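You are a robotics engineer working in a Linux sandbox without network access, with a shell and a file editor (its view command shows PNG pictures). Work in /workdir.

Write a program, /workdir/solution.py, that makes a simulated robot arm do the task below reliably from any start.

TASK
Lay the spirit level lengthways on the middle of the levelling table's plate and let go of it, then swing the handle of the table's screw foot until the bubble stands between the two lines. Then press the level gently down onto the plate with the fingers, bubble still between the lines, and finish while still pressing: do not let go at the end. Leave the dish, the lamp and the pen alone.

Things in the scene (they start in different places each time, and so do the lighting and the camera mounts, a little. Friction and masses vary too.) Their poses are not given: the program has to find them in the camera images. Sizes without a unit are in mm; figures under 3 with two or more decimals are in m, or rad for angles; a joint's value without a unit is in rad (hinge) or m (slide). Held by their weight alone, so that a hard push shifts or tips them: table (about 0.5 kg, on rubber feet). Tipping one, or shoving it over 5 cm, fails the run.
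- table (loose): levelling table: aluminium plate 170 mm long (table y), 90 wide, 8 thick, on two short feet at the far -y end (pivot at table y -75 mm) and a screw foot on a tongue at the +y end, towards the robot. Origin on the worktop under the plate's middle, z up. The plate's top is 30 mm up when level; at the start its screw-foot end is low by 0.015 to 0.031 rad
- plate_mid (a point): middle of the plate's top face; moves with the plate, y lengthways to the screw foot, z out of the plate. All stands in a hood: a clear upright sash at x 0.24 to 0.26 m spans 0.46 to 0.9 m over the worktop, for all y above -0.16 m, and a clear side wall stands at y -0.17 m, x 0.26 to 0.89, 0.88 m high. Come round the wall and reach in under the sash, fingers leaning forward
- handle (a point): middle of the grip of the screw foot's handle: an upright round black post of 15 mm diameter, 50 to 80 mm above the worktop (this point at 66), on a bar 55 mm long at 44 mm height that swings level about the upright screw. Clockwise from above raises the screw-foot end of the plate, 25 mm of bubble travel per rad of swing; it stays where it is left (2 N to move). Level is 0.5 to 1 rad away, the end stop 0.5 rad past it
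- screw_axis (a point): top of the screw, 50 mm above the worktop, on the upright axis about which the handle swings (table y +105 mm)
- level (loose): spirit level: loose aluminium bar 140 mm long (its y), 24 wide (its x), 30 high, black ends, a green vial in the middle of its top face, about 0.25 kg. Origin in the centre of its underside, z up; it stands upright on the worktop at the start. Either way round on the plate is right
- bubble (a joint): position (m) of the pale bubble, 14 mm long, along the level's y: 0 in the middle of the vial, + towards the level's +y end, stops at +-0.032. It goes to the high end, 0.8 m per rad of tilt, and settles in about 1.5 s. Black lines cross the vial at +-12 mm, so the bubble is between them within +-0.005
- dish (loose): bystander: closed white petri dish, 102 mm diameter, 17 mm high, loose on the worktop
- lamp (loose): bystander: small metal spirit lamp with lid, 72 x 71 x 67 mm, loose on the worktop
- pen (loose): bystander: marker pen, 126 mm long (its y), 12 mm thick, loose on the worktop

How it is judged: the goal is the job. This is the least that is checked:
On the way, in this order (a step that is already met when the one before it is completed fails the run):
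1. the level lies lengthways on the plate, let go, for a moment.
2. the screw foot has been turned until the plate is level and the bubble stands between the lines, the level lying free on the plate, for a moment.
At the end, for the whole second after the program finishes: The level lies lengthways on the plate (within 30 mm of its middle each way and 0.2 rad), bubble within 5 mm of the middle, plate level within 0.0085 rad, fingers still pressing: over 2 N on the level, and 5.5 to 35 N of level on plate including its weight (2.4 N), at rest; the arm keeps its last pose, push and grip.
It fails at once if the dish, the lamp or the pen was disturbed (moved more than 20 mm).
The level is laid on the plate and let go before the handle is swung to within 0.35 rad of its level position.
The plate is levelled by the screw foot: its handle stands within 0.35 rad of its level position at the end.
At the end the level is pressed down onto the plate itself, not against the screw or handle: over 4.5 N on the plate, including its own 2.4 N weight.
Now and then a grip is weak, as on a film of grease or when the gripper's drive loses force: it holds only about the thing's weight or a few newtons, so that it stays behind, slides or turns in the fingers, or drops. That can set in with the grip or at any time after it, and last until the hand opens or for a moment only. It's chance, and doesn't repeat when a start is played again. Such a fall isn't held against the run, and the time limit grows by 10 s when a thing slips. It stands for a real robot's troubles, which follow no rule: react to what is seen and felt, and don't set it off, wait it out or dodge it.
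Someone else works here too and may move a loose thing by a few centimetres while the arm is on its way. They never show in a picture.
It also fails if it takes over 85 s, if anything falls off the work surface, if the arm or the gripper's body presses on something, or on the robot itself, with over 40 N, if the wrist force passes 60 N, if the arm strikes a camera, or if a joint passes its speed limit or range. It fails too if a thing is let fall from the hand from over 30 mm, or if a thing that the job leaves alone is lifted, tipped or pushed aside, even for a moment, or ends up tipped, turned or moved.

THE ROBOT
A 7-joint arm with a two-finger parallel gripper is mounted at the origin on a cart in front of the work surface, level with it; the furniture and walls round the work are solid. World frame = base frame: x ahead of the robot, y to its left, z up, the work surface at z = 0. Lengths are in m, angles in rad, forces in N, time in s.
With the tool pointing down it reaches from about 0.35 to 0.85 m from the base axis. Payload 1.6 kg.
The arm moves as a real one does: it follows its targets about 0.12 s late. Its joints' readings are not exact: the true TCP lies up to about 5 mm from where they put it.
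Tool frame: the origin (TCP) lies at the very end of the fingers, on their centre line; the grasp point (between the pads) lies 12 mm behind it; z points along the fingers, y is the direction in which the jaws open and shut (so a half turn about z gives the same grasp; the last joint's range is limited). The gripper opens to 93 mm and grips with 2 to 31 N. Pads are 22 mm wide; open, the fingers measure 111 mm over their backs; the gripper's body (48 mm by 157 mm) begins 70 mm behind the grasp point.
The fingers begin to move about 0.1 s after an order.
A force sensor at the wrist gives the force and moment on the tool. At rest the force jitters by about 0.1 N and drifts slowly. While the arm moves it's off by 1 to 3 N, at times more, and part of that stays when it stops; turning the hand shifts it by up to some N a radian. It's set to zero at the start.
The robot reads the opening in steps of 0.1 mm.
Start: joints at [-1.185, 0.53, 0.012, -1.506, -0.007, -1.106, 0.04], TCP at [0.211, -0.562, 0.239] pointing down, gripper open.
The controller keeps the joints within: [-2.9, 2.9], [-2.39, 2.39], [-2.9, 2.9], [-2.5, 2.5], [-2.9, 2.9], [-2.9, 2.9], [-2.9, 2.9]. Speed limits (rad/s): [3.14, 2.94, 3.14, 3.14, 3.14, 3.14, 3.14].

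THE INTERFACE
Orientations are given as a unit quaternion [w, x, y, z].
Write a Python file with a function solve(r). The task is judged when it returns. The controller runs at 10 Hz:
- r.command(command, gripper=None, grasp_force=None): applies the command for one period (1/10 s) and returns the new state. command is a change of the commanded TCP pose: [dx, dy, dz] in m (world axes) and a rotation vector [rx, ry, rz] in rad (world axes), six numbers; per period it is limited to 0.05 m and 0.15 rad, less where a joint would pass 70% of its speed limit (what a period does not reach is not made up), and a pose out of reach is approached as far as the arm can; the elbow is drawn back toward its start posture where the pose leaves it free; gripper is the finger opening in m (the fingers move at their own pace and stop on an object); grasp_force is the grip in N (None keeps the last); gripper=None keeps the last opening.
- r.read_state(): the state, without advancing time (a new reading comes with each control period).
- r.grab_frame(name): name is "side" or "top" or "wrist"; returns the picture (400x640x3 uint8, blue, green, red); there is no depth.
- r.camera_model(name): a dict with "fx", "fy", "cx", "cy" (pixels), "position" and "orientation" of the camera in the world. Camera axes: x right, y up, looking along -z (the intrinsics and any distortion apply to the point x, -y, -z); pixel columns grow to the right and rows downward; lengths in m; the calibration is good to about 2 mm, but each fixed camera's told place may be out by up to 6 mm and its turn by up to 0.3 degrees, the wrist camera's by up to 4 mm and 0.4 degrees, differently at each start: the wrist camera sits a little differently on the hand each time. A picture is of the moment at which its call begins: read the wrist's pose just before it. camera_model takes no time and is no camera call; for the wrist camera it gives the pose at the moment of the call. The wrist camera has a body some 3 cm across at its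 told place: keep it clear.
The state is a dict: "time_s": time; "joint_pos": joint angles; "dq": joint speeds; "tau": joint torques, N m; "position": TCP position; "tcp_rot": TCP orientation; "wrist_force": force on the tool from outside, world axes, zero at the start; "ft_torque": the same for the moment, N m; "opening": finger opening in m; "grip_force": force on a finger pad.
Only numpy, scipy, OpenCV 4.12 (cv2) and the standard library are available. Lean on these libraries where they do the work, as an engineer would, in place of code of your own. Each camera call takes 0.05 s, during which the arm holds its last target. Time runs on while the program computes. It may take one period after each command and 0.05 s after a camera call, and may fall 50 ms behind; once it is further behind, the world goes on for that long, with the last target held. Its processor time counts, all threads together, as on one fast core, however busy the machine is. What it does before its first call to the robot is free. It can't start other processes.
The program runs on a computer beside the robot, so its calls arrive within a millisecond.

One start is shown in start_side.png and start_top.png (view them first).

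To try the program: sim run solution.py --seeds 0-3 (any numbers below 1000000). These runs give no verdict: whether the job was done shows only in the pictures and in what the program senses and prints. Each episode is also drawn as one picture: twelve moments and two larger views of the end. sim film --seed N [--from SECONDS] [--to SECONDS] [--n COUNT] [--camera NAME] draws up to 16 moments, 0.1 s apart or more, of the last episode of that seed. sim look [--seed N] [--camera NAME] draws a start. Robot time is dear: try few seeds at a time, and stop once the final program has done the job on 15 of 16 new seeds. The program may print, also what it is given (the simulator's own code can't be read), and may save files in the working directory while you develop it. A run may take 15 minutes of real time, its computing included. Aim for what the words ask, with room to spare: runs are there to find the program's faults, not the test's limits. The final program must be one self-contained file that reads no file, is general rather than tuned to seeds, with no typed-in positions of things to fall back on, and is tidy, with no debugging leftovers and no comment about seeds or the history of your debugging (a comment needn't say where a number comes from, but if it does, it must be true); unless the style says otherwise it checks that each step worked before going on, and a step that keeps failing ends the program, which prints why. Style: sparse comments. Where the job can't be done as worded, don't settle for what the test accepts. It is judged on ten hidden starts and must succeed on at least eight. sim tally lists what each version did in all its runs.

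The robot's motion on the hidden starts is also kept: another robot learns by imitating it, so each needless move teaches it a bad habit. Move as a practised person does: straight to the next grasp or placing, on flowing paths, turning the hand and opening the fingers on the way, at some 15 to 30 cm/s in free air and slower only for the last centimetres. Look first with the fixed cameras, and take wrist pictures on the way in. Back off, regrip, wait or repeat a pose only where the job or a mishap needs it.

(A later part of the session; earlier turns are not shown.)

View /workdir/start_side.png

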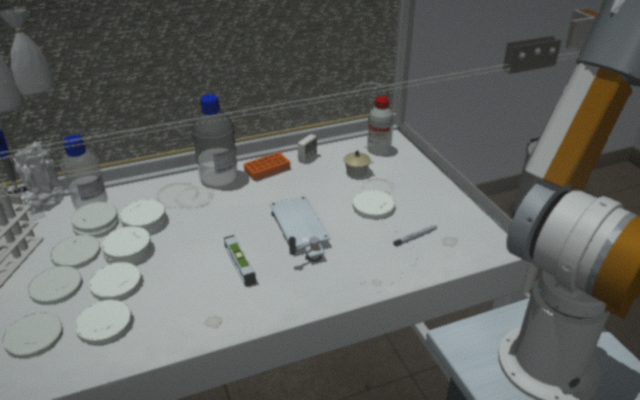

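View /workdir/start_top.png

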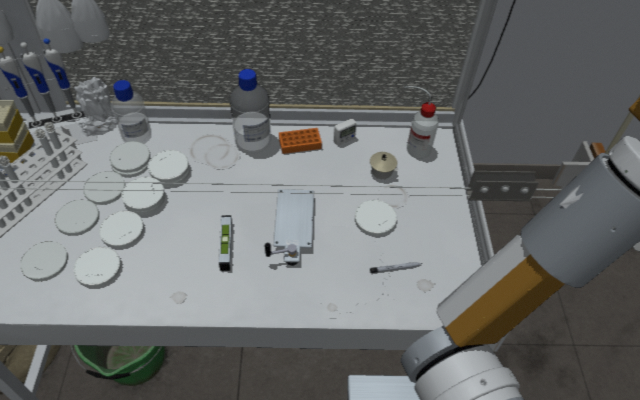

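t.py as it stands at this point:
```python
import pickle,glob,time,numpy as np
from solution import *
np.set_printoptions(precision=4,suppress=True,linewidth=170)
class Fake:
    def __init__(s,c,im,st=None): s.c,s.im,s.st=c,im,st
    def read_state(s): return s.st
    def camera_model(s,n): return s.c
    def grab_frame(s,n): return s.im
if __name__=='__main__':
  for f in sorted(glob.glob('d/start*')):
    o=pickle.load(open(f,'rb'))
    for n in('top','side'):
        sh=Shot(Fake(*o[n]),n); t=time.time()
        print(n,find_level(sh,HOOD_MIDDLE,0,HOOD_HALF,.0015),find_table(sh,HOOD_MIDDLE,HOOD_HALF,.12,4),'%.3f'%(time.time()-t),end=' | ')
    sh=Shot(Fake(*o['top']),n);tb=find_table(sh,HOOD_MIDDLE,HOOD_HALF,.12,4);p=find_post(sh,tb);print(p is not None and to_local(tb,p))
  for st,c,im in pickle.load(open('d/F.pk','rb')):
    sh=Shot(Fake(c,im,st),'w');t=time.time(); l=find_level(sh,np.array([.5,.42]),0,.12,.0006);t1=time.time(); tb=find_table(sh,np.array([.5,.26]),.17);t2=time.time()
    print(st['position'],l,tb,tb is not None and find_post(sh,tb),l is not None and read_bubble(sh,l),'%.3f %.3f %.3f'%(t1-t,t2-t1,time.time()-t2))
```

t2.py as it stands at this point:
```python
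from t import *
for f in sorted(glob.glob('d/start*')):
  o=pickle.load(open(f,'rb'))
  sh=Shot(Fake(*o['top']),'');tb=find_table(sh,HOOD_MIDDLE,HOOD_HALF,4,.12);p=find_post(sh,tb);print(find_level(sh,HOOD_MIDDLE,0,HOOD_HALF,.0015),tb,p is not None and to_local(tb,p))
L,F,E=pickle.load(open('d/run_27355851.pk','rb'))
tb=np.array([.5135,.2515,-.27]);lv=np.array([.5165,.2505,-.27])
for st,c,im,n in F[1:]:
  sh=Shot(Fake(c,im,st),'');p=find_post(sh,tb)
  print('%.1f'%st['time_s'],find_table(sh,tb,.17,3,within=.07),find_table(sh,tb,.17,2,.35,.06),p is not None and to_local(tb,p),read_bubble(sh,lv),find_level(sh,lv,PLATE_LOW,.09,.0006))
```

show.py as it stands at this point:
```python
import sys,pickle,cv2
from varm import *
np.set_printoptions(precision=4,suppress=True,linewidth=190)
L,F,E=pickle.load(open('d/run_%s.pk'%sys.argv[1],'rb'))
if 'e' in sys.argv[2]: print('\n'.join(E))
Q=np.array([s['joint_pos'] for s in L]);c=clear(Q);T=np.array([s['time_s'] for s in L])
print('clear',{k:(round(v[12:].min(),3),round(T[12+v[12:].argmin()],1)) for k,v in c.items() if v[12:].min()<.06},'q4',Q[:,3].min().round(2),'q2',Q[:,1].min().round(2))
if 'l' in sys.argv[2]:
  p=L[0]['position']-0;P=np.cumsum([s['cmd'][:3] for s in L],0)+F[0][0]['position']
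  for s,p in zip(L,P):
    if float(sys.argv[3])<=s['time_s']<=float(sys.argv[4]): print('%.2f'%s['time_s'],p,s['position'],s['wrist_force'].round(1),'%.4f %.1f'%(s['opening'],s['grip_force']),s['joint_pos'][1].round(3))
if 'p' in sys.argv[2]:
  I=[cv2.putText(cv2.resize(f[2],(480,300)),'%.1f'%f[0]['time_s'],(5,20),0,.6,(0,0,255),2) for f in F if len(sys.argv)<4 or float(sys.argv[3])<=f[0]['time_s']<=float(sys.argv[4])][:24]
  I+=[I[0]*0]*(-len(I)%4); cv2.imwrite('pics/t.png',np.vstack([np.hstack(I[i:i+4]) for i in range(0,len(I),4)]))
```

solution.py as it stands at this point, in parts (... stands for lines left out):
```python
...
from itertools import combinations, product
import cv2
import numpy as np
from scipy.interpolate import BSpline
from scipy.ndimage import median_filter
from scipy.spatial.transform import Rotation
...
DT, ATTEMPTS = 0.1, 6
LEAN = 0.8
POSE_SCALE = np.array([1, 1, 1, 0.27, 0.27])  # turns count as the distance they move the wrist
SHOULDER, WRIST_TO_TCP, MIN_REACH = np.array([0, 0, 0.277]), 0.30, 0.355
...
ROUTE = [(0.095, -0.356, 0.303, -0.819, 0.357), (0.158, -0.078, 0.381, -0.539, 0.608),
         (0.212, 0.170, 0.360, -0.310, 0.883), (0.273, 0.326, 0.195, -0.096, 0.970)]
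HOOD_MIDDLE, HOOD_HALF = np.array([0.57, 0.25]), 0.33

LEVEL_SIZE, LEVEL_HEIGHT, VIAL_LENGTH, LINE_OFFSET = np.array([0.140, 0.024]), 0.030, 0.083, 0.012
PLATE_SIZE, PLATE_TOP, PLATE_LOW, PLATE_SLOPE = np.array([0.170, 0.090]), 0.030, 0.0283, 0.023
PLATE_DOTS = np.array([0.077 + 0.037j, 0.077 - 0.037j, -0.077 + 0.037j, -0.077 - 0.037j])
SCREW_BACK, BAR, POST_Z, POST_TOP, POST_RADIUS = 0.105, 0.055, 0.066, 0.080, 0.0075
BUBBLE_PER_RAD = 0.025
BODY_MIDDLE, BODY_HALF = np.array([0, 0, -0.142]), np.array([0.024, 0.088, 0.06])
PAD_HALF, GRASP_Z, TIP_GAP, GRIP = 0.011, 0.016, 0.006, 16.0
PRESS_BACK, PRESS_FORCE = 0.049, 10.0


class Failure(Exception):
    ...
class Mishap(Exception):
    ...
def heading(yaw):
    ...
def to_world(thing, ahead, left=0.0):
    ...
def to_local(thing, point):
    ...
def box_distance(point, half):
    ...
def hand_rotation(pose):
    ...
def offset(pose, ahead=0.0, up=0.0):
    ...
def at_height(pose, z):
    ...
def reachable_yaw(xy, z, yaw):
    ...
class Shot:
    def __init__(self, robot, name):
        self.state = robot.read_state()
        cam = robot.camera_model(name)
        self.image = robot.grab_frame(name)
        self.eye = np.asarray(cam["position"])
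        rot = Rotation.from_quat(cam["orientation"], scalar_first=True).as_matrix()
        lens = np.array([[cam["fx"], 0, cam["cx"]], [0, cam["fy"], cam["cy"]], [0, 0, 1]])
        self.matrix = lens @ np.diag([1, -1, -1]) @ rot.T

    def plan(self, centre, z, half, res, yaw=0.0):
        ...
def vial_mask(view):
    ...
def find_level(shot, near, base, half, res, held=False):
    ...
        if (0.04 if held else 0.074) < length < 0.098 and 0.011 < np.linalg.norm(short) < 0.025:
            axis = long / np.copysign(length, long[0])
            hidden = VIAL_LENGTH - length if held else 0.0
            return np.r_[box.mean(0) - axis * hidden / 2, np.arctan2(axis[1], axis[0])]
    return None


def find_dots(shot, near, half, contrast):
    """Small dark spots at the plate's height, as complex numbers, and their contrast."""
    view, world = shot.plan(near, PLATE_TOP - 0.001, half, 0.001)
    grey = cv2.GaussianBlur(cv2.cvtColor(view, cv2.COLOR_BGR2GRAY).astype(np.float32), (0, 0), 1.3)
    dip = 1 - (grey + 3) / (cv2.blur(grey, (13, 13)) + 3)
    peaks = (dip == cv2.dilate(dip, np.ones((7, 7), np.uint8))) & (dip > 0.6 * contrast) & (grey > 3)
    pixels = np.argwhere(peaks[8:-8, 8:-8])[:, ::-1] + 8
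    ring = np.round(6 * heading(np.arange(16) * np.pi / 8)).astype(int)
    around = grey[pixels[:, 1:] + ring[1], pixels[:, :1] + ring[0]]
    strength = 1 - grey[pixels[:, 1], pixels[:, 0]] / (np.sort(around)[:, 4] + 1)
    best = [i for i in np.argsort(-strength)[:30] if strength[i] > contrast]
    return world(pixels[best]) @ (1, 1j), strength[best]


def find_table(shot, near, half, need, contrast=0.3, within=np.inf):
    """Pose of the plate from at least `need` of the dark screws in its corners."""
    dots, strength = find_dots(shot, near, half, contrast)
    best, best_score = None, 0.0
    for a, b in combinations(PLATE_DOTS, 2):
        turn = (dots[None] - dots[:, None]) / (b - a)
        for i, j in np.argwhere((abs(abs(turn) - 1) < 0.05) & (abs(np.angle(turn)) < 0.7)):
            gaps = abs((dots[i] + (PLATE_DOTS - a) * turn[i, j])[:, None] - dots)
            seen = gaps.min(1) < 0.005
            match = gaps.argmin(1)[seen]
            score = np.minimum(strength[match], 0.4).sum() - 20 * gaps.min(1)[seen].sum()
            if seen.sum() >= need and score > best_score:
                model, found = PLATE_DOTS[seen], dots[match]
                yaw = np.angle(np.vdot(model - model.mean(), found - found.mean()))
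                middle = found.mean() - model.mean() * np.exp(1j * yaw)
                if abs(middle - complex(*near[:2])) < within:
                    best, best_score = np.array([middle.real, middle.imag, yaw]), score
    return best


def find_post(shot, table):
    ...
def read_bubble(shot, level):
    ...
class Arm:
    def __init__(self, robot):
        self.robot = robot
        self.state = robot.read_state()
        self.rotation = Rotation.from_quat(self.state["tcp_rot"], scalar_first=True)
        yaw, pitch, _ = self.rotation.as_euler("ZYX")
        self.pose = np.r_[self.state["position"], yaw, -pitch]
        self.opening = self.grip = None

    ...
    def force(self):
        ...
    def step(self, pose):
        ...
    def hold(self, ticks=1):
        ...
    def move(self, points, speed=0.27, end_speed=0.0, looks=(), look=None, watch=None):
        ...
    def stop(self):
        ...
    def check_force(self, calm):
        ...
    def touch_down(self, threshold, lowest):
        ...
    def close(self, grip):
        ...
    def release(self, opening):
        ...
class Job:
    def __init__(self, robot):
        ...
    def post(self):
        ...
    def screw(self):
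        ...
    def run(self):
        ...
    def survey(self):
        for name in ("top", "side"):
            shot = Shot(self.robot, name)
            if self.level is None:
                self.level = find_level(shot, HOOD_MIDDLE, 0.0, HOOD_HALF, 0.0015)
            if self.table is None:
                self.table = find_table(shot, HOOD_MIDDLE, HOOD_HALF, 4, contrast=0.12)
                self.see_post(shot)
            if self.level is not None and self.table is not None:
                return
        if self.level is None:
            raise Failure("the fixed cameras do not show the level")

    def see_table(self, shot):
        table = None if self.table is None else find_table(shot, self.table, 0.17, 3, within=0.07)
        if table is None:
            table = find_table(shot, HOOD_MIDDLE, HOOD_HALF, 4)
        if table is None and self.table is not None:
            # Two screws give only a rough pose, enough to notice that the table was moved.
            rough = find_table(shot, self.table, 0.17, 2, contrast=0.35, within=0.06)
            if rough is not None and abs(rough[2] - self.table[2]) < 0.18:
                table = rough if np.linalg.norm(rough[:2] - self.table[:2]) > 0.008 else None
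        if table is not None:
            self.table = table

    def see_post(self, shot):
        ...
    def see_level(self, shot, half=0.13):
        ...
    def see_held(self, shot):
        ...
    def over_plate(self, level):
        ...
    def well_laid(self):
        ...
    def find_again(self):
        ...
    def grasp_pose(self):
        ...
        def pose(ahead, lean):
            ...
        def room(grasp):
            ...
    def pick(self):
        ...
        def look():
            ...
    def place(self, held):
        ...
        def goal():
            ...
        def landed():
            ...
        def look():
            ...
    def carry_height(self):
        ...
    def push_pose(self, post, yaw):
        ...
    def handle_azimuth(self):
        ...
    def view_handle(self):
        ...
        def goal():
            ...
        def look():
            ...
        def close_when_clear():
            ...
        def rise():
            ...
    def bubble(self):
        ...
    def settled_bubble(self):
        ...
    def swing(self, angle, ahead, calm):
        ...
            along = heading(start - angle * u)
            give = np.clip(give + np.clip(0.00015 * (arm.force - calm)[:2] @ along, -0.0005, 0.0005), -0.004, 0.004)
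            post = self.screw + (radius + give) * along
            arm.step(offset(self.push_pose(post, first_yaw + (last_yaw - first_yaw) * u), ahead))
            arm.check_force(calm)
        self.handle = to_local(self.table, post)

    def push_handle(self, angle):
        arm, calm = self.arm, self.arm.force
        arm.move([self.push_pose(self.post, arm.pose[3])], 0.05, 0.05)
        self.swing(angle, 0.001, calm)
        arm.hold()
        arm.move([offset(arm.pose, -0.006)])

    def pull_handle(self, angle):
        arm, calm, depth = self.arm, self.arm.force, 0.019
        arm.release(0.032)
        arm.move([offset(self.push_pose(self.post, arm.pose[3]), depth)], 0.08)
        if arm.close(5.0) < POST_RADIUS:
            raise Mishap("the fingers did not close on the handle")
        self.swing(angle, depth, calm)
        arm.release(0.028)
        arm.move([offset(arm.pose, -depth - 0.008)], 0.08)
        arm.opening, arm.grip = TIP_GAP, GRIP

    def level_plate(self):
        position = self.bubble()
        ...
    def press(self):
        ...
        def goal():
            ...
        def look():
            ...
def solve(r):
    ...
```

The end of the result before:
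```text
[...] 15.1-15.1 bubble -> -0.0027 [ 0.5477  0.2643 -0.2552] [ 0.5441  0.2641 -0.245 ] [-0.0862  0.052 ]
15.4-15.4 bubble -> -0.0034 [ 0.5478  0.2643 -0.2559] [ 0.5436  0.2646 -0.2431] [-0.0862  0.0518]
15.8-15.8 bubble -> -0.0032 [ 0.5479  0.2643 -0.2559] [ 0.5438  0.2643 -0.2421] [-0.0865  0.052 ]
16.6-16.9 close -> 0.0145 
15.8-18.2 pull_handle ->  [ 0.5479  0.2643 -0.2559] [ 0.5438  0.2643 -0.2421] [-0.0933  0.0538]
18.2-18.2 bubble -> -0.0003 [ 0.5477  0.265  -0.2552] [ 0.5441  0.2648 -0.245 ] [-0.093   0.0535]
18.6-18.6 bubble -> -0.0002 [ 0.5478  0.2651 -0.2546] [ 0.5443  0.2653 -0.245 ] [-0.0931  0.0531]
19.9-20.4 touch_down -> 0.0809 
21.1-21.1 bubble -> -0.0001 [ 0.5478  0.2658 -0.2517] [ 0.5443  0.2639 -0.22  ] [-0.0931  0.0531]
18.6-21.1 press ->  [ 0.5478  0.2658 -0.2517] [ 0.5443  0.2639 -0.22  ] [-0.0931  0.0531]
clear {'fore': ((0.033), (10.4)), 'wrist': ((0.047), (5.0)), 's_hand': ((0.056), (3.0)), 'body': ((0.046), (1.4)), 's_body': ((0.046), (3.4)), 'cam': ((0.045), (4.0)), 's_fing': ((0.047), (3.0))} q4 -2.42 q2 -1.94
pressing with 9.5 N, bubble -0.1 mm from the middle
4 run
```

```bash
cd /workdir; cat > t2.py <<'E'
from t import *
I=[]
for id,ts in(('27226005',(4.6,7.3,8.2,11.5,14.2,16.9,17.8,20.6)),('28751036',(7.2,8.0,14.8,17.2))):
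 L,F,E=pickle.load(open('d/run_%s.pk'%id,'rb'))
 for t in ts:
  st,c,im,n=min(F,key=lambda f:abs(f[0]['time_s']-t));sh=Shot(Fake(c,im,st),'');im=(im*1.5).clip(0,255).astype('u1')
  d,s=find_dots(sh,HOOD_MIDDLE,HOOD_HALF,.3)
  for z,k in zip(d,s):
    u=sh.matrix@(np.r_[z.real,z.imag,.029]-sh.eye);u=tuple((u[:2]/u[2]).astype(int).tolist());cv2.circle(im,u,8,(0,0,255));cv2.putText(im,'%d'%(k*100),(u[0]+9,u[1]),0,.45,(255,0,0),1)
  I.append(im)
cv2.imwrite('pics/t.png',np.vstack([np.hstack(I[i:i+3]) for i in(0,3,6,9)]))
E
python3 t2.py
```

View /workdir/pics/t.png

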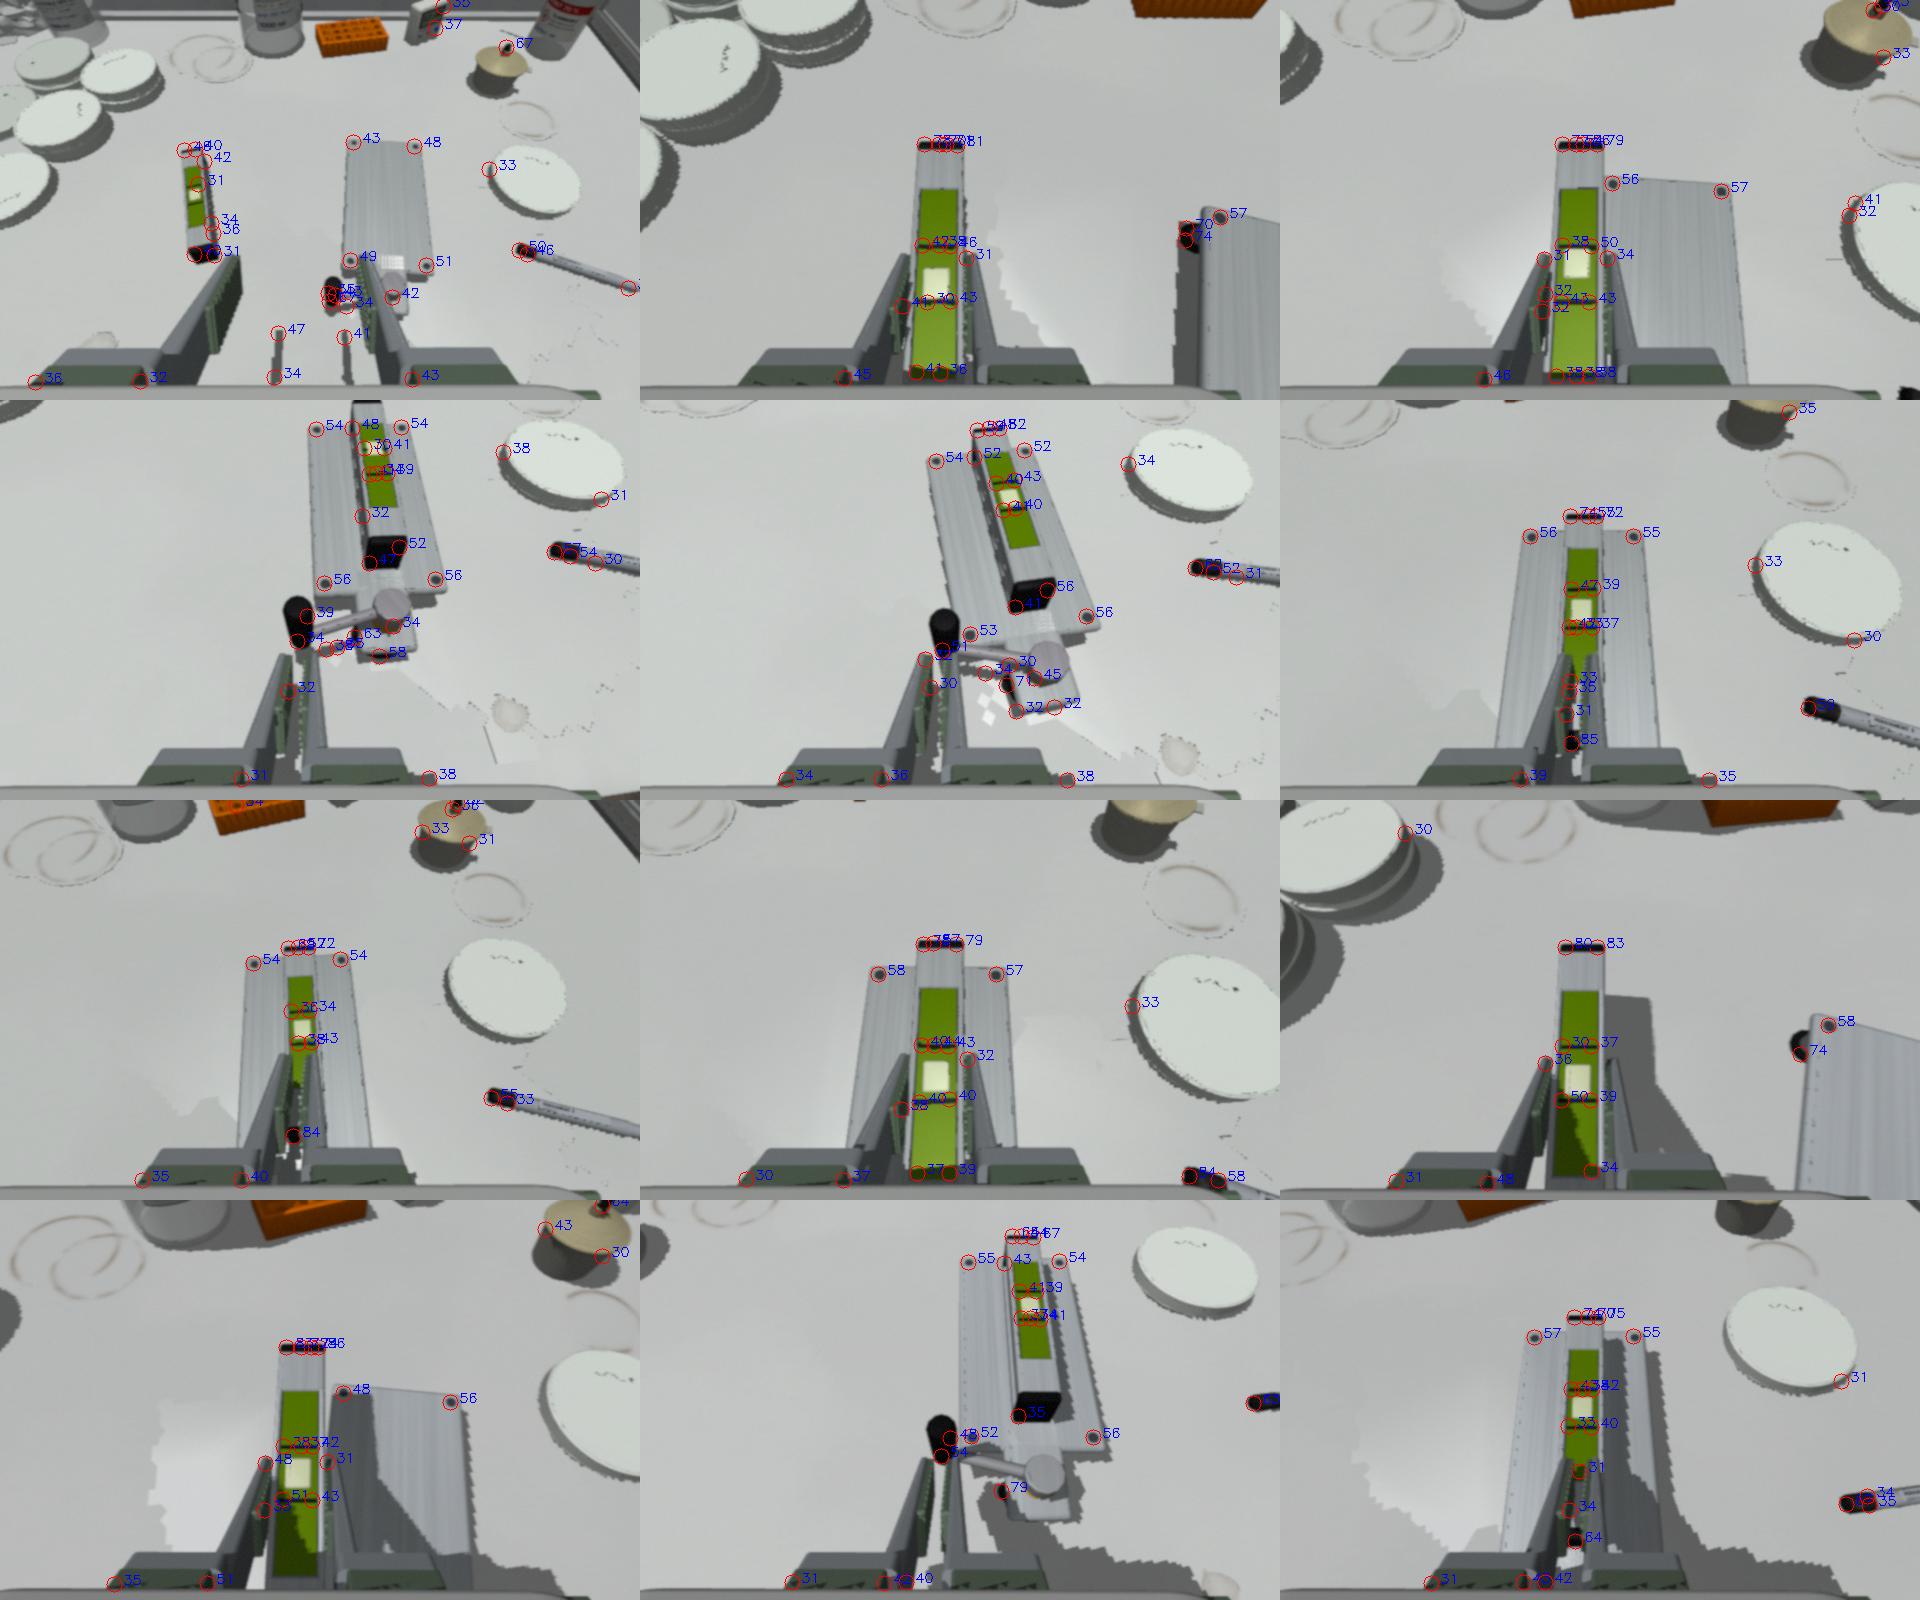

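```bash
cd /workdir; python3 - <<'E'
s=open('solution.py').read()
a=s.index("def find_dots");b=s.index("    best, best_score")
s=s[:a]+'''def find_dots(shot, near, half):
    """Small dark spots at the plate's height, as complex numbers, and their contrast."""
    # The fixed cameras see the spots faintly, and the sash's edge may run through them.
    least, most, dark_neighbours = (0.3, 0.68, 0) if shot.name == "wrist" else (0.12, 1.0, 4)
    view, world = shot.plan(near, PLATE_TOP - 0.001, half, 0.001)
    grey = cv2.GaussianBlur(cv2.cvtColor(view, cv2.COLOR_BGR2GRAY).astype(np.float32), (0, 0), 1.3)
    dip = 1 - (grey + 3) / (cv2.blur(grey, (13, 13)) + 3)
    peaks = (dip == cv2.dilate(dip, np.ones((7, 7), np.uint8))) & (dip > 0.6 * least) & (grey > 3)
    pixels = np.argwhere(peaks[8:-8, 8:-8])[:, ::-1] + 8
    ring = np.round(5.5 * heading(np.arange(16) * np.pi / 8)).astype(int)
    around = np.sort(grey[pixels[:, 1:] + ring[1], pixels[:, :1] + ring[0]])
    strength = 1 - grey[pixels[:, 1], pixels[:, 0]] / (around[:, dark_neighbours] + 1)
    best = [i for i in np.argsort(-strength)[:30] if least < strength[i] < most]
    return world(pixels[best]) @ (1, 1j), strength[best]


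def find_table(shot, near, half, need, within=np.inf):
    """Pose of the plate from at least `need` of the dark screws in its corners."""
    dots, strength = find_dots(shot, near, half)
'''+s[b:]
s=s.replace(", contrast=0.12)",")").replace("2, contrast=0.35, ","2, ").replace("        self.state = robot.read_state()\n        cam","        self.name, self.state = name, robot.read_state()\n        cam")
open('solution.py','w').write(s)
E
sed -i "s/st),'')/st),'wrist')/; s/HOOD_HALF,.3)/HOOD_HALF)/" t2.py; python3 t2.py
cat > t4.py <<'E'
from t import *
import sys
for f in sorted(glob.glob('d/start*')):
  o=pickle.load(open(f,'rb')); print(find_table(Shot(Fake(*o['top']),'top'),HOOD_MIDDLE,HOOD_HALF,4),end=' ')
print()
for f in sorted(glob.glob('d/run_*')):
 L,F,E=pickle.load(open(f,'rb'));F=[x for x in F if x[3]=='wrist'];sh=[Shot(Fake(c,im,st),n) for st,c,im,n in F]
 T=[find_table(s,HOOD_MIDDLE,HOOD_HALF,4) for s in sh];tb=np.median([t for t in T if t is not None],0);true=complex(*tb[:2])+PLATE_DOTS*np.exp(1j*tb[2]);o=''
 for s in sh:
  d,k=find_dots(s,tb,.17);ok=abs(d[:,None]-true).min(1)<.007
  o+=' %d'%ok.sum()+('(%s)'%','.join('%d'%(100*x) for x in k[~ok]) if (~ok).any() else '')
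 print(f,tb,o)
E
python3 t4.py
```

```text
[ 0.5252  0.264  -0.2406] [ 0.4685  0.2485 -0.0832] [ 0.5132  0.2868 -0.1913] [ 0.5152  0.2513 -0.2672] [0.4952 0.2935 0.0324] [ 0.5355  0.2502 -0.2251] [ 0.4885  0.2552 -0.2409] [ 0.505   0.2575 -0.1418] [ 0.4615  0.2645 -0.2608] [ 0.5207  0.278  -0.1823] [ 0.486   0.286  -0.0181] [ 0.537   0.255  -0.0258] 
d/run_27159221.pk [ 0.5427  0.2645 -0.248 ]  4 4 4(46,39,31) 3(54,37) 0 2 2(30) 1(35,34,32) 3(48) 4(48) 4 4 4(52) 4(51) 4(50) 4(57,30) 4(57) 3(54) 2(37)
d/run_27226005.pk [ 0.4732  0.2508 -0.0893]  4(31) 4(67,46,39) 1(49) 1(43) 0 1 2 2(36) 3(39,36,32) 4(33,32) 4 4(30) 4(47,37,35) 4(54,36,30) 4(51,33,30) 3(55,34,30) 2(56,48) 2(44,35,33) 2(54,44,30) 4(51,36,36) 2(53) 2(60) 2(59,30) 2(56,32) 1(44,40,36) 3(33) 3(34) 1(48,35,34) 1(40,36,31,31) 2(34) 1(35,35) 1(52) 1(50,30) 1(40) 2(40,36)
d/run_27355851.pk [ 0.5139  0.2521 -0.2653]  4(33) 4(54,31) 1(44) 1(47) 0 2(33) 2(34,32) 1(38,37,36) 4(36) 4(41,38) 4 3 4(53,42,31) 4(63,34) 4(66,30,30) 3(53) 2(56)
d/run_27378228.pk [0.505  0.29   0.0293]  1(37) 4(32) 4 2 1 1 2 2(31) 3 4 4(33) 4(33) 4(37) 4(38) 4(37) 3 2
d/run_28751036.pk [ 0.4826  0.2539 -0.2518]  4 4 2(46) 2(42,30) 1 1(30) 2(48,40,34) 2(42,41) 2(56,40,39) 4(33,30) 4 4(37) 4(43,35) 4(38) 4(37,31) 2(53,40,33) 2(54,45,36)
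```

```bash
cd /workdir; cat > t5.py <<'E'
from t import *
R=[];C=[]
for f in sorted(glob.glob('d/run_*')):
 L,F,E=pickle.load(open(f,'rb'));F=[x for x in F if x[3]=='wrist'];sh=[Shot(Fake(c,im,st),n) for st,c,im,n in F]
 T=[find_table(s,HOOD_MIDDLE,HOOD_HALF,4) for s in sh];tb=np.median([t for t in T if t is not None],0);true=complex(*tb[:2])+PLATE_DOTS*np.exp(1j*tb[2])
 for s in sh:
  d,k=find_dots(s,tb,.17);ok=abs(d[:,None]-true).min(1)<.007
  for z,kk,o in zip(d,k,ok):
    v,_=s.plan(np.array([z.real,z.imag]),.029,.007,.001);g=cv2.cvtColor(v,cv2.COLOR_BGR2GRAY).astype('f4');y,x=np.mgrid[-7:8,-7:8]
    best=-1
    for r0 in(3,):
      tm=-cv2.GaussianBlur((np.hypot(x,y)<=r0).astype('f4'),(0,0),1);m=np.hypot(x,y)<=6.5;best=max(best,np.corrcoef(tm[m],g[m])[0,1])
    R.append((o,kk,best))
R=np.array(R)
for o in(1,0): print(o,(R[:,0]==o).sum(),np.percentile(R[R[:,0]==o,1:],[0,2,5,10,50,90,95,98,100],axis=0).T)
for th in(.75,.8,.85,.88,.9): print(th,[((R[:,0]==o)&(R[:,2]>th)&(R[:,1]>.33)).sum() for o in(1,0)])
E
python3 t5.py
```

```text
1 284 [[0.3027 0.3174 0.327  0.3448 0.4948 0.5567 0.5709 0.5904 0.6075]
 [0.7034 0.8819 0.908  0.9245 0.9538 0.9749 0.9792 0.9816 0.9919]]
0 140 [[0.3007 0.303  0.3053 0.3113 0.3761 0.5443 0.5659 0.6104 0.6735]
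 [0.4267 0.4517 0.5055 0.5192 0.6139 0.6919 0.731  0.7638 0.7849]]
0.75 [np.int64(265), np.int64(3)]
0.8 [np.int64(265), np.int64(0)]
0.85 [np.int64(263), np.int64(0)]
0.88 [np.int64(263), np.int64(0)]
0.9 [np.int64(258), np.int64(0)]
```

```bash
cd /workdir; python3 - <<'E'
s=open('solution.py').read()
a=s.index("def find_dots");b=s.index("def find_table")
s=s[:a]+'''def find_dots(shot, near, half):
    """Small dark spots at the plate's height, as complex numbers, and their contrast."""
    # The fixed cameras see the spots faintly, and the sash's edge may run through them.
    contrast, roundness = (0.25, 0.82) if shot.name == "wrist" else (0.12, -1.0)
    view, world = shot.plan(near, PLATE_TOP - 0.001, half, 0.001)
    sharp = cv2.cvtColor(view, cv2.COLOR_BGR2GRAY).astype(np.float32)
    grey = cv2.GaussianBlur(sharp, (0, 0), 1.3)
    dip = 1 - (grey + 3) / (cv2.blur(grey, (13, 13)) + 3)
    peaks = (dip == cv2.dilate(dip, np.ones((7, 7), np.uint8))) & (dip > 0.6 * contrast) & (grey > 3)
    pixels = np.argwhere(peaks[8:-8, 8:-8])[:, ::-1] + 8
    ring = np.round(6 * heading(np.arange(16) * np.pi / 8)).astype(int)
    around = np.sort(grey[pixels[:, 1:] + ring[1], pixels[:, :1] + ring[0]])
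    strength = 1 - grey[pixels[:, 1], pixels[:, 0]] / (around[:, 4] + 1)
    spot = -cv2.GaussianBlur(np.float32(np.hypot(*np.mgrid[-5:6, -5:6]) <= 3), (0, 0), 1)
    likeness = cv2.matchTemplate(sharp, spot, cv2.TM_CCOEFF_NORMED)[pixels[:, 1] - 5, pixels[:, 0] - 5]
    best = [i for i in np.argsort(-strength) if strength[i] > contrast and likeness[i] > roundness][:30]
    return world(pixels[best]) @ (1, 1j), strength[best]


'''+s[b:]
a=s.index("    def push_handle");b=s.index("    def pull_handle")
s=s[:a]+'''    def push_handle(self, angle):
        arm, calm = self.arm, self.arm.force
        forward, expected = heading(arm.pose[3]), self.push_pose(self.post, arm.pose[3])
        arm.move([offset(expected, -0.004)], 0.05, 0.04)
        while (calm - arm.force)[:2] @ forward < 1.2:
            if (arm.pose - expected)[:2] @ forward > 0.012:
                raise Mishap("the fingers missed the handle")
            arm.step(offset(arm.pose, 0.002))
        # Where the post was felt corrects where it was seen.
        ahead = (arm.state["position"] - expected[:3])[:2] @ forward - 0.001
        self.swing(angle, np.clip(ahead, -0.005, 0.005), calm)
        arm.hold()
        arm.move([offset(arm.pose, -0.006)])

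'''+s[b:]
s=s.replace("BUBBLE_PER_RAD = 0.025","BUBBLE_PER_RAD = 0.026")
open('solution.py','w').write(s)
E
python3 t4.py; python3 show.py 27159221 lp 5.8 12.6;  python3 - <<'E'
import pickle,numpy as np
np.set_printoptions(precision=3,suppress=True,linewidth=170)
L=pickle.load(open('d/run_27378228.pk','rb'))[0]
v=np.array([abs(s['dq']).max() for s in L])
for i in np.flatnonzero(v>.85): print(L[i]['time_s'],L[i]['dq'],L[i]['joint_pos'],L[i]['cmd'])
E
```

View /workdir/pics/t.png

```text
[ 0.5252  0.264  -0.2406] [ 0.4685  0.2485 -0.0832] [ 0.5132  0.2868 -0.1913] [ 0.5152  0.2513 -0.2672] [0.4952 0.2935 0.0324] [ 0.5355  0.2502 -0.2251] [ 0.4885  0.2552 -0.2409] [ 0.505   0.2575 -0.1418] [ 0.4615  0.2645 -0.2608] [ 0.5207  0.278  -0.1823] [ 0.486   0.286  -0.0181] [ 0.537   0.255  -0.0258] 
d/run_27159221.pk [ 0.5427  0.2645 -0.248 ]  4 4 4 3 0 2 2 1(39) 3 4 4 4 4 4 4 4 4 3 2
d/run_27226005.pk [ 0.4732  0.2508 -0.0893]  4 4 1 1 0 1 2 2 3 4 4 4 4 4 4 3 2 2 2 4 2 2 2 2 1 3 3 1 1 2 1 1 1 1 2
d/run_27355851.pk [ 0.5139  0.2521 -0.2653]  4 4 1 1 0 2 2 1 4 4 4 3 4 4 4 3 2
d/run_27378228.pk [0.505 0.29  0.028]  4 4 4 3 1 1 2 2 3 4 4 4 4 4 4 3 2
d/run_28751036.pk [ 0.4826  0.2539 -0.2518]  4 4 2 2 1 1 2 1 2 4 4 4 4 4 4 2 2
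clear {'fore': (np.float64(0.033), np.float64(10.4)), 'wrist': (np.float64(0.047), np.float64(5.0)), 's_hand': (np.float64(0.056), np.float64(3.0)), 'body': (np.float64(0.046), np.float64(1.4)), 's_body': (np.float64(0.046), np.float64(3.4)), 'cam': (np.float64(0.045), np.float64(4.0)), 's_fing': (np.float64(0.047), np.float64(3.0))} q4 -2.42 q2 -1.94
5.85 [0.4796 0.4507 0.0326] [0.474  0.4475 0.0418] [-0.2 -0.4 -0.3] 0.0550 0.0 -1.853
5.95 [0.4831 0.452  0.0264] [0.4788 0.4496 0.0338] [ 0.4 -0.6 -0.6] 0.0550 0.0 -1.845
6.05 [0.4855 0.4529 0.0218] [0.4825 0.4512 0.0276] [ 1.4  0.1 -0.5] 0.0550 0.0 -1.835
6.15 [0.487  0.4534 0.0188] [0.4851 0.4521 0.0229] [ 1.  -0.  -0.8] 0.0550 0.0 -1.824
6.25 [0.4878 0.4537 0.0172] [0.4872 0.4523 0.0197] [ 0.5 -0.1  0.3] 0.0550 0.0 -1.812
6.35 [0.4884 0.4539 0.016 ] [0.4883 0.4529 0.0179] [ 0.1 -0.6  0.1] 0.0550 0.0 -1.798
6.45 [0.4884 0.4539 0.016 ] [0.4887 0.4533 0.0168] [ 0.7 -0.2 -0.1] 0.0550 0.0 -1.784
6.55 [0.4884 0.4539 0.016 ] [0.4886 0.4535 0.0165] [ 0.7 -0.3  0.1] 0.0365 0.0 -1.769
6.65 [0.4884 0.4539 0.016 ] [0.4885 0.4536 0.0165] [ 1.  -0.3  0.3] 0.0239 16.0 -1.754
6.75 [0.4884 0.4539 0.016 ] [0.4886 0.4536 0.0165] [ 0.8 -0.7  0.6] 0.0239 16.0 -1.74
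6.90 [0.4885 0.4535 0.022 ] [0.488  0.4537 0.0168] [ 1.3  0.4 -1.8] 0.0239 15.5 -1.722
7.00 [0.4894 0.4504 0.0332] [0.4883 0.4524 0.0212] [ 1.4 -0.2 -2. ] 0.0239 15.4 -1.705
7.10 [0.492  0.4416 0.0468] [0.4885 0.4506 0.031 ] [-0.   0.3 -3.4] 0.0239 16.0 -1.677
7.20 [0.4962 0.4275 0.0585] [0.4907 0.4435 0.0445] [-0.1  0.2 -2.7] 0.0239 16.0 -1.644
7.30 [0.5008 0.4119 0.0665] [0.4947 0.431  0.057 ] [ 2.2 -0.1 -1.2] 0.0239 16.0 -1.614
7.40 [0.5056 0.3958 0.0721] [0.4994 0.4159 0.0658] [ 0.4 -0.2 -2.1] 0.0239 16.0 -1.591
7.55 [0.5118 0.3792 0.0795] [0.5056 0.3961 0.0737] [ 0.6  0.4 -1.5] 0.0239 16.0 -1.57
7.65 [0.5175 0.3625 0.084 ] [0.5109 0.3815 0.0783] [ 0.6  2.1 -1.8] 0.0239 16.0 -1.559
7.75 [0.5229 0.3457 0.0864] [0.5169 0.3646 0.0833] [ 1.1 -0.3 -2.3] 0.0239 16.0 -1.544
7.90 [0.528  0.3294 0.0871] [0.5234 0.3445 0.0867] [ 1.3  1.6 -2.1] 0.0239 16.0 -1.53
8.00 [0.5327 0.3148 0.0867] [0.5277 0.3313 0.087 ] [-0.1  2.  -2.2] 0.0239 16.0 -1.525
8.10 [0.5365 0.302  0.0845] [0.5321 0.3166 0.0864] [ 0.2 -1.3 -3.3] 0.0239 16.0 -1.52
8.20 [0.5398 0.2908 0.0815] [0.5361 0.3033 0.0846] [ 0.8 -1.3 -2.7] 0.0239 16.0 -1.516
8.35 [0.5426 0.2815 0.0778] [0.54   0.2899 0.0811] [ 0.3  0.9 -2.3] 0.0239 16.0 -1.514
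8.45 [0.5448 0.274  0.0735] [0.5425 0.2827 0.0784] [-0.7  0.2 -1.9] 0.0239 16.0 -1.513
8.55 [0.5464 0.2685 0.0688] [0.5445 0.2751 0.074 ] [-0.5 -0.2 -2.9] 0.0239 16.0 -1.512
8.65 [0.5474 0.2651 0.0638] [0.546  0.269  0.0693] [ 0.7 -0.5 -2.6] 0.0239 16.0 -1.512
8.75 [0.5479 0.2637 0.0596] [0.5472 0.2654 0.0645] [ 0.4 -0.  -3.1] 0.0239 16.0 -1.512
8.85 [0.548  0.2634 0.0567] [0.5477 0.2637 0.0602] [ 0.1  0.3 -2.6] 0.0239 16.0 -1.51
8.95 [0.548  0.2634 0.0563] [0.5478 0.2632 0.0574] [ 0.8  0.1 -2.3] 0.0239 16.0 -1.507
9.05 [0.548  0.2634 0.0553] [0.5479 0.2632 0.0565] [-0.1  0.1 -2.1] 0.0239 16.0 -1.501
9.15 [0.548  0.2634 0.0543] [0.548  0.2634 0.0559] [ 0.6  0.3 -1.8] 0.0239 16.0 -1.494
9.25 [0.548  0.2634 0.0533] [0.548  0.2634 0.0549] [ 0.6 -0.2 -2.2] 0.0239 16.0 -1.489
9.35 [0.548  0.2634 0.0523] [0.548  0.2632 0.0537] [ 0.1 -0.1 -1.8] 0.0239 16.0 -1.484
9.45 [0.548  0.2634 0.0513] [0.548  0.2631 0.0527] [ 0.5 -0.1 -2. ] 0.0239 16.0 -1.48
9.55 [0.548  0.2634 0.0503] [0.548  0.2631 0.0516] [ 0.8 -0.1 -1.8] 0.0239 16.0 -1.475
9.65 [0.548  0.2634 0.0493] [0.5482 0.263  0.0509] [-0.3  0.   1.9] 0.0239 16.0 -1.471
9.75 [0.548  0.2634 0.0493] [0.5486 0.2629 0.0509] [-1.   0.1  4.2] 0.0239 16.0 -1.466
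9.85 [0.548  0.2634 0.0493] [0.5482 0.2631 0.0499] [ 0.4 -0.6  0.1] 0.0379 0.0 -1.461
9.95 [0.5466 0.2638 0.0551] [0.5478 0.2628 0.0501] [ 0.4 -0.7 -0.4] 0.0415 0.0 -1.456
10.05 [0.5427 0.2652 0.0664] [0.5464 0.2623 0.0545] [-0.9 -0.3 -0.9] 0.0419 0.0 -1.444
10.15 [0.5343 0.2688 0.0816] [0.5427 0.2638 0.0655] [ 0.  -0.3 -0.4] 0.0420 0.0 -1.426
10.25 [0.5203 0.2752 0.0966] [0.5351 0.2676 0.0805] [ 1.7  1.1 -0.2] 0.0420 0.0 -1.404
10.35 [0.5038 0.2832 0.1072] [0.5225 0.2739 0.0953] [ 0.8  0.3 -1.4] 0.0420 0.0 -1.383
10.45 [0.486  0.2919 0.1141] [0.5065 0.2819 0.1066] [ 0.7  0.4 -0.2] 0.0234 0.0 -1.37
10.55 [0.4677 0.3011 0.1178] [0.4888 0.2908 0.1138] [-0.2 -0.2  0.4] 0.0082 0.0 -1.365
10.65 [0.4492 0.3105 0.1189] [0.4704 0.3001 0.1179] [-0.2 -1.  -0. ] 0.0063 0.0 -1.366
10.75 [0.4314 0.3197 0.1175] [0.4519 0.3094 0.1195] [ 0.8 -1.9 -1.1] 0.0060 0.0 -1.372
10.90 [0.4189 0.3214 0.115 ] [0.4314 0.3205 0.1185] [-0.5  0.4  0.1] 0.0060 0.0 -1.384
11.00 [0.4085 0.324  0.1114] [0.421  0.3223 0.116 ] [1.1 1.  0.4] 0.0060 0.0 -1.375
11.10 [0.4002 0.3267 0.1072] [0.4098 0.3235 0.1126] [-0.1  0.6 -0.1] 0.0060 0.0 -1.369
11.20 [0.394  0.3291 0.1027] [0.4012 0.3263 0.109 ] [ 0.2 -0.4 -0.2] 0.0060 0.0 -1.376
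11.30 [0.3864 0.3329 0.0935] [0.3946 0.3291 0.1043] [ 0.3 -0.3  0.2] 0.0060 0.0 -1.393
11.45 [0.383  0.3351 0.0836] [0.3866 0.3327 0.0943] [ 1.1  0.8 -0.1] 0.0060 0.0 -1.429
11.55 [0.3839 0.3358 0.0747] [0.3838 0.3352 0.0864] [ 0.2  0.5 -0.2] 0.0060 0.0 -1.456
11.70 [0.3841 0.3395 0.0747] [0.3841 0.334  0.0769] [ 0.5 -0.2 -0.9] 0.0060 0.0 -1.493
11.80 [0.3842 0.3417 0.0747] [0.3845 0.336  0.0758] [ 1.1 -0.2  0.1] 0.0060 0.0 -1.494
11.90 [0.3843 0.343  0.0747] [0.3842 0.3402 0.0756] [-0.  -0.6  0.5] 0.0060 0.0 -1.491
12.00 [0.3844 0.3438 0.0747] [0.3842 0.3421 0.0758] [ 0.8 -0.5  0.2] 0.0060 0.0 -1.491
12.10 [0.3872 0.3444 0.0695] [0.3846 0.3434 0.0752] [ 0.5 -0.6  0.5] 0.0060 0.0 -1.492
12.20 [0.3912 0.3446 0.0658] [0.3863 0.3446 0.071 ] [0.4 0.3 0. ] 0.0060 0.0 -1.5
12.30 [0.3943 0.3446 0.0641] [0.3902 0.3443 0.0668] [-0.3 -0.3 -0.6] 0.0060 0.0 -1.511
12.40 [0.396  0.3444 0.0634] [0.3939 0.3438 0.0647] [ 0.8 -0.5  0.1] 0.0060 0.0 -1.517
12.50 [0.3974 0.3443 0.063 ] [0.396  0.3436 0.0638] [ 0.2 -0.4  0.1] 0.0060 0.0 -1.52
14.7 [-0.252  0.414 -0.106 -0.241  0.547  0.128 -1.201] [-1.027 -1.565  1.7   -2.28   1.669 -0.669 -0.029] [ 0.01  -0.009  0.007 -0.     0.     0.035]
14.8 [-0.36   0.339 -0.064 -0.263  0.831  0.006 -1.493] [-1.058 -1.526  1.692 -2.306  1.739 -0.66  -0.165] [ 0.011 -0.01   0.003  0.     0.     0.036]
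14.9 [-0.417  0.168 -0.078 -0.242  0.91  -0.195 -1.494] [-1.097 -1.5    1.685 -2.332  1.828 -0.667 -0.316] [ 0.011 -0.009 -0.    -0.    -0.     0.032]
15.0 [-0.42  -0.014 -0.097 -0.197  0.824 -0.359 -1.276] [-1.14  -1.493  1.676 -2.354  1.916 -0.695 -0.455] [ 0.01  -0.007 -0.003 -0.     0.     0.027]
```

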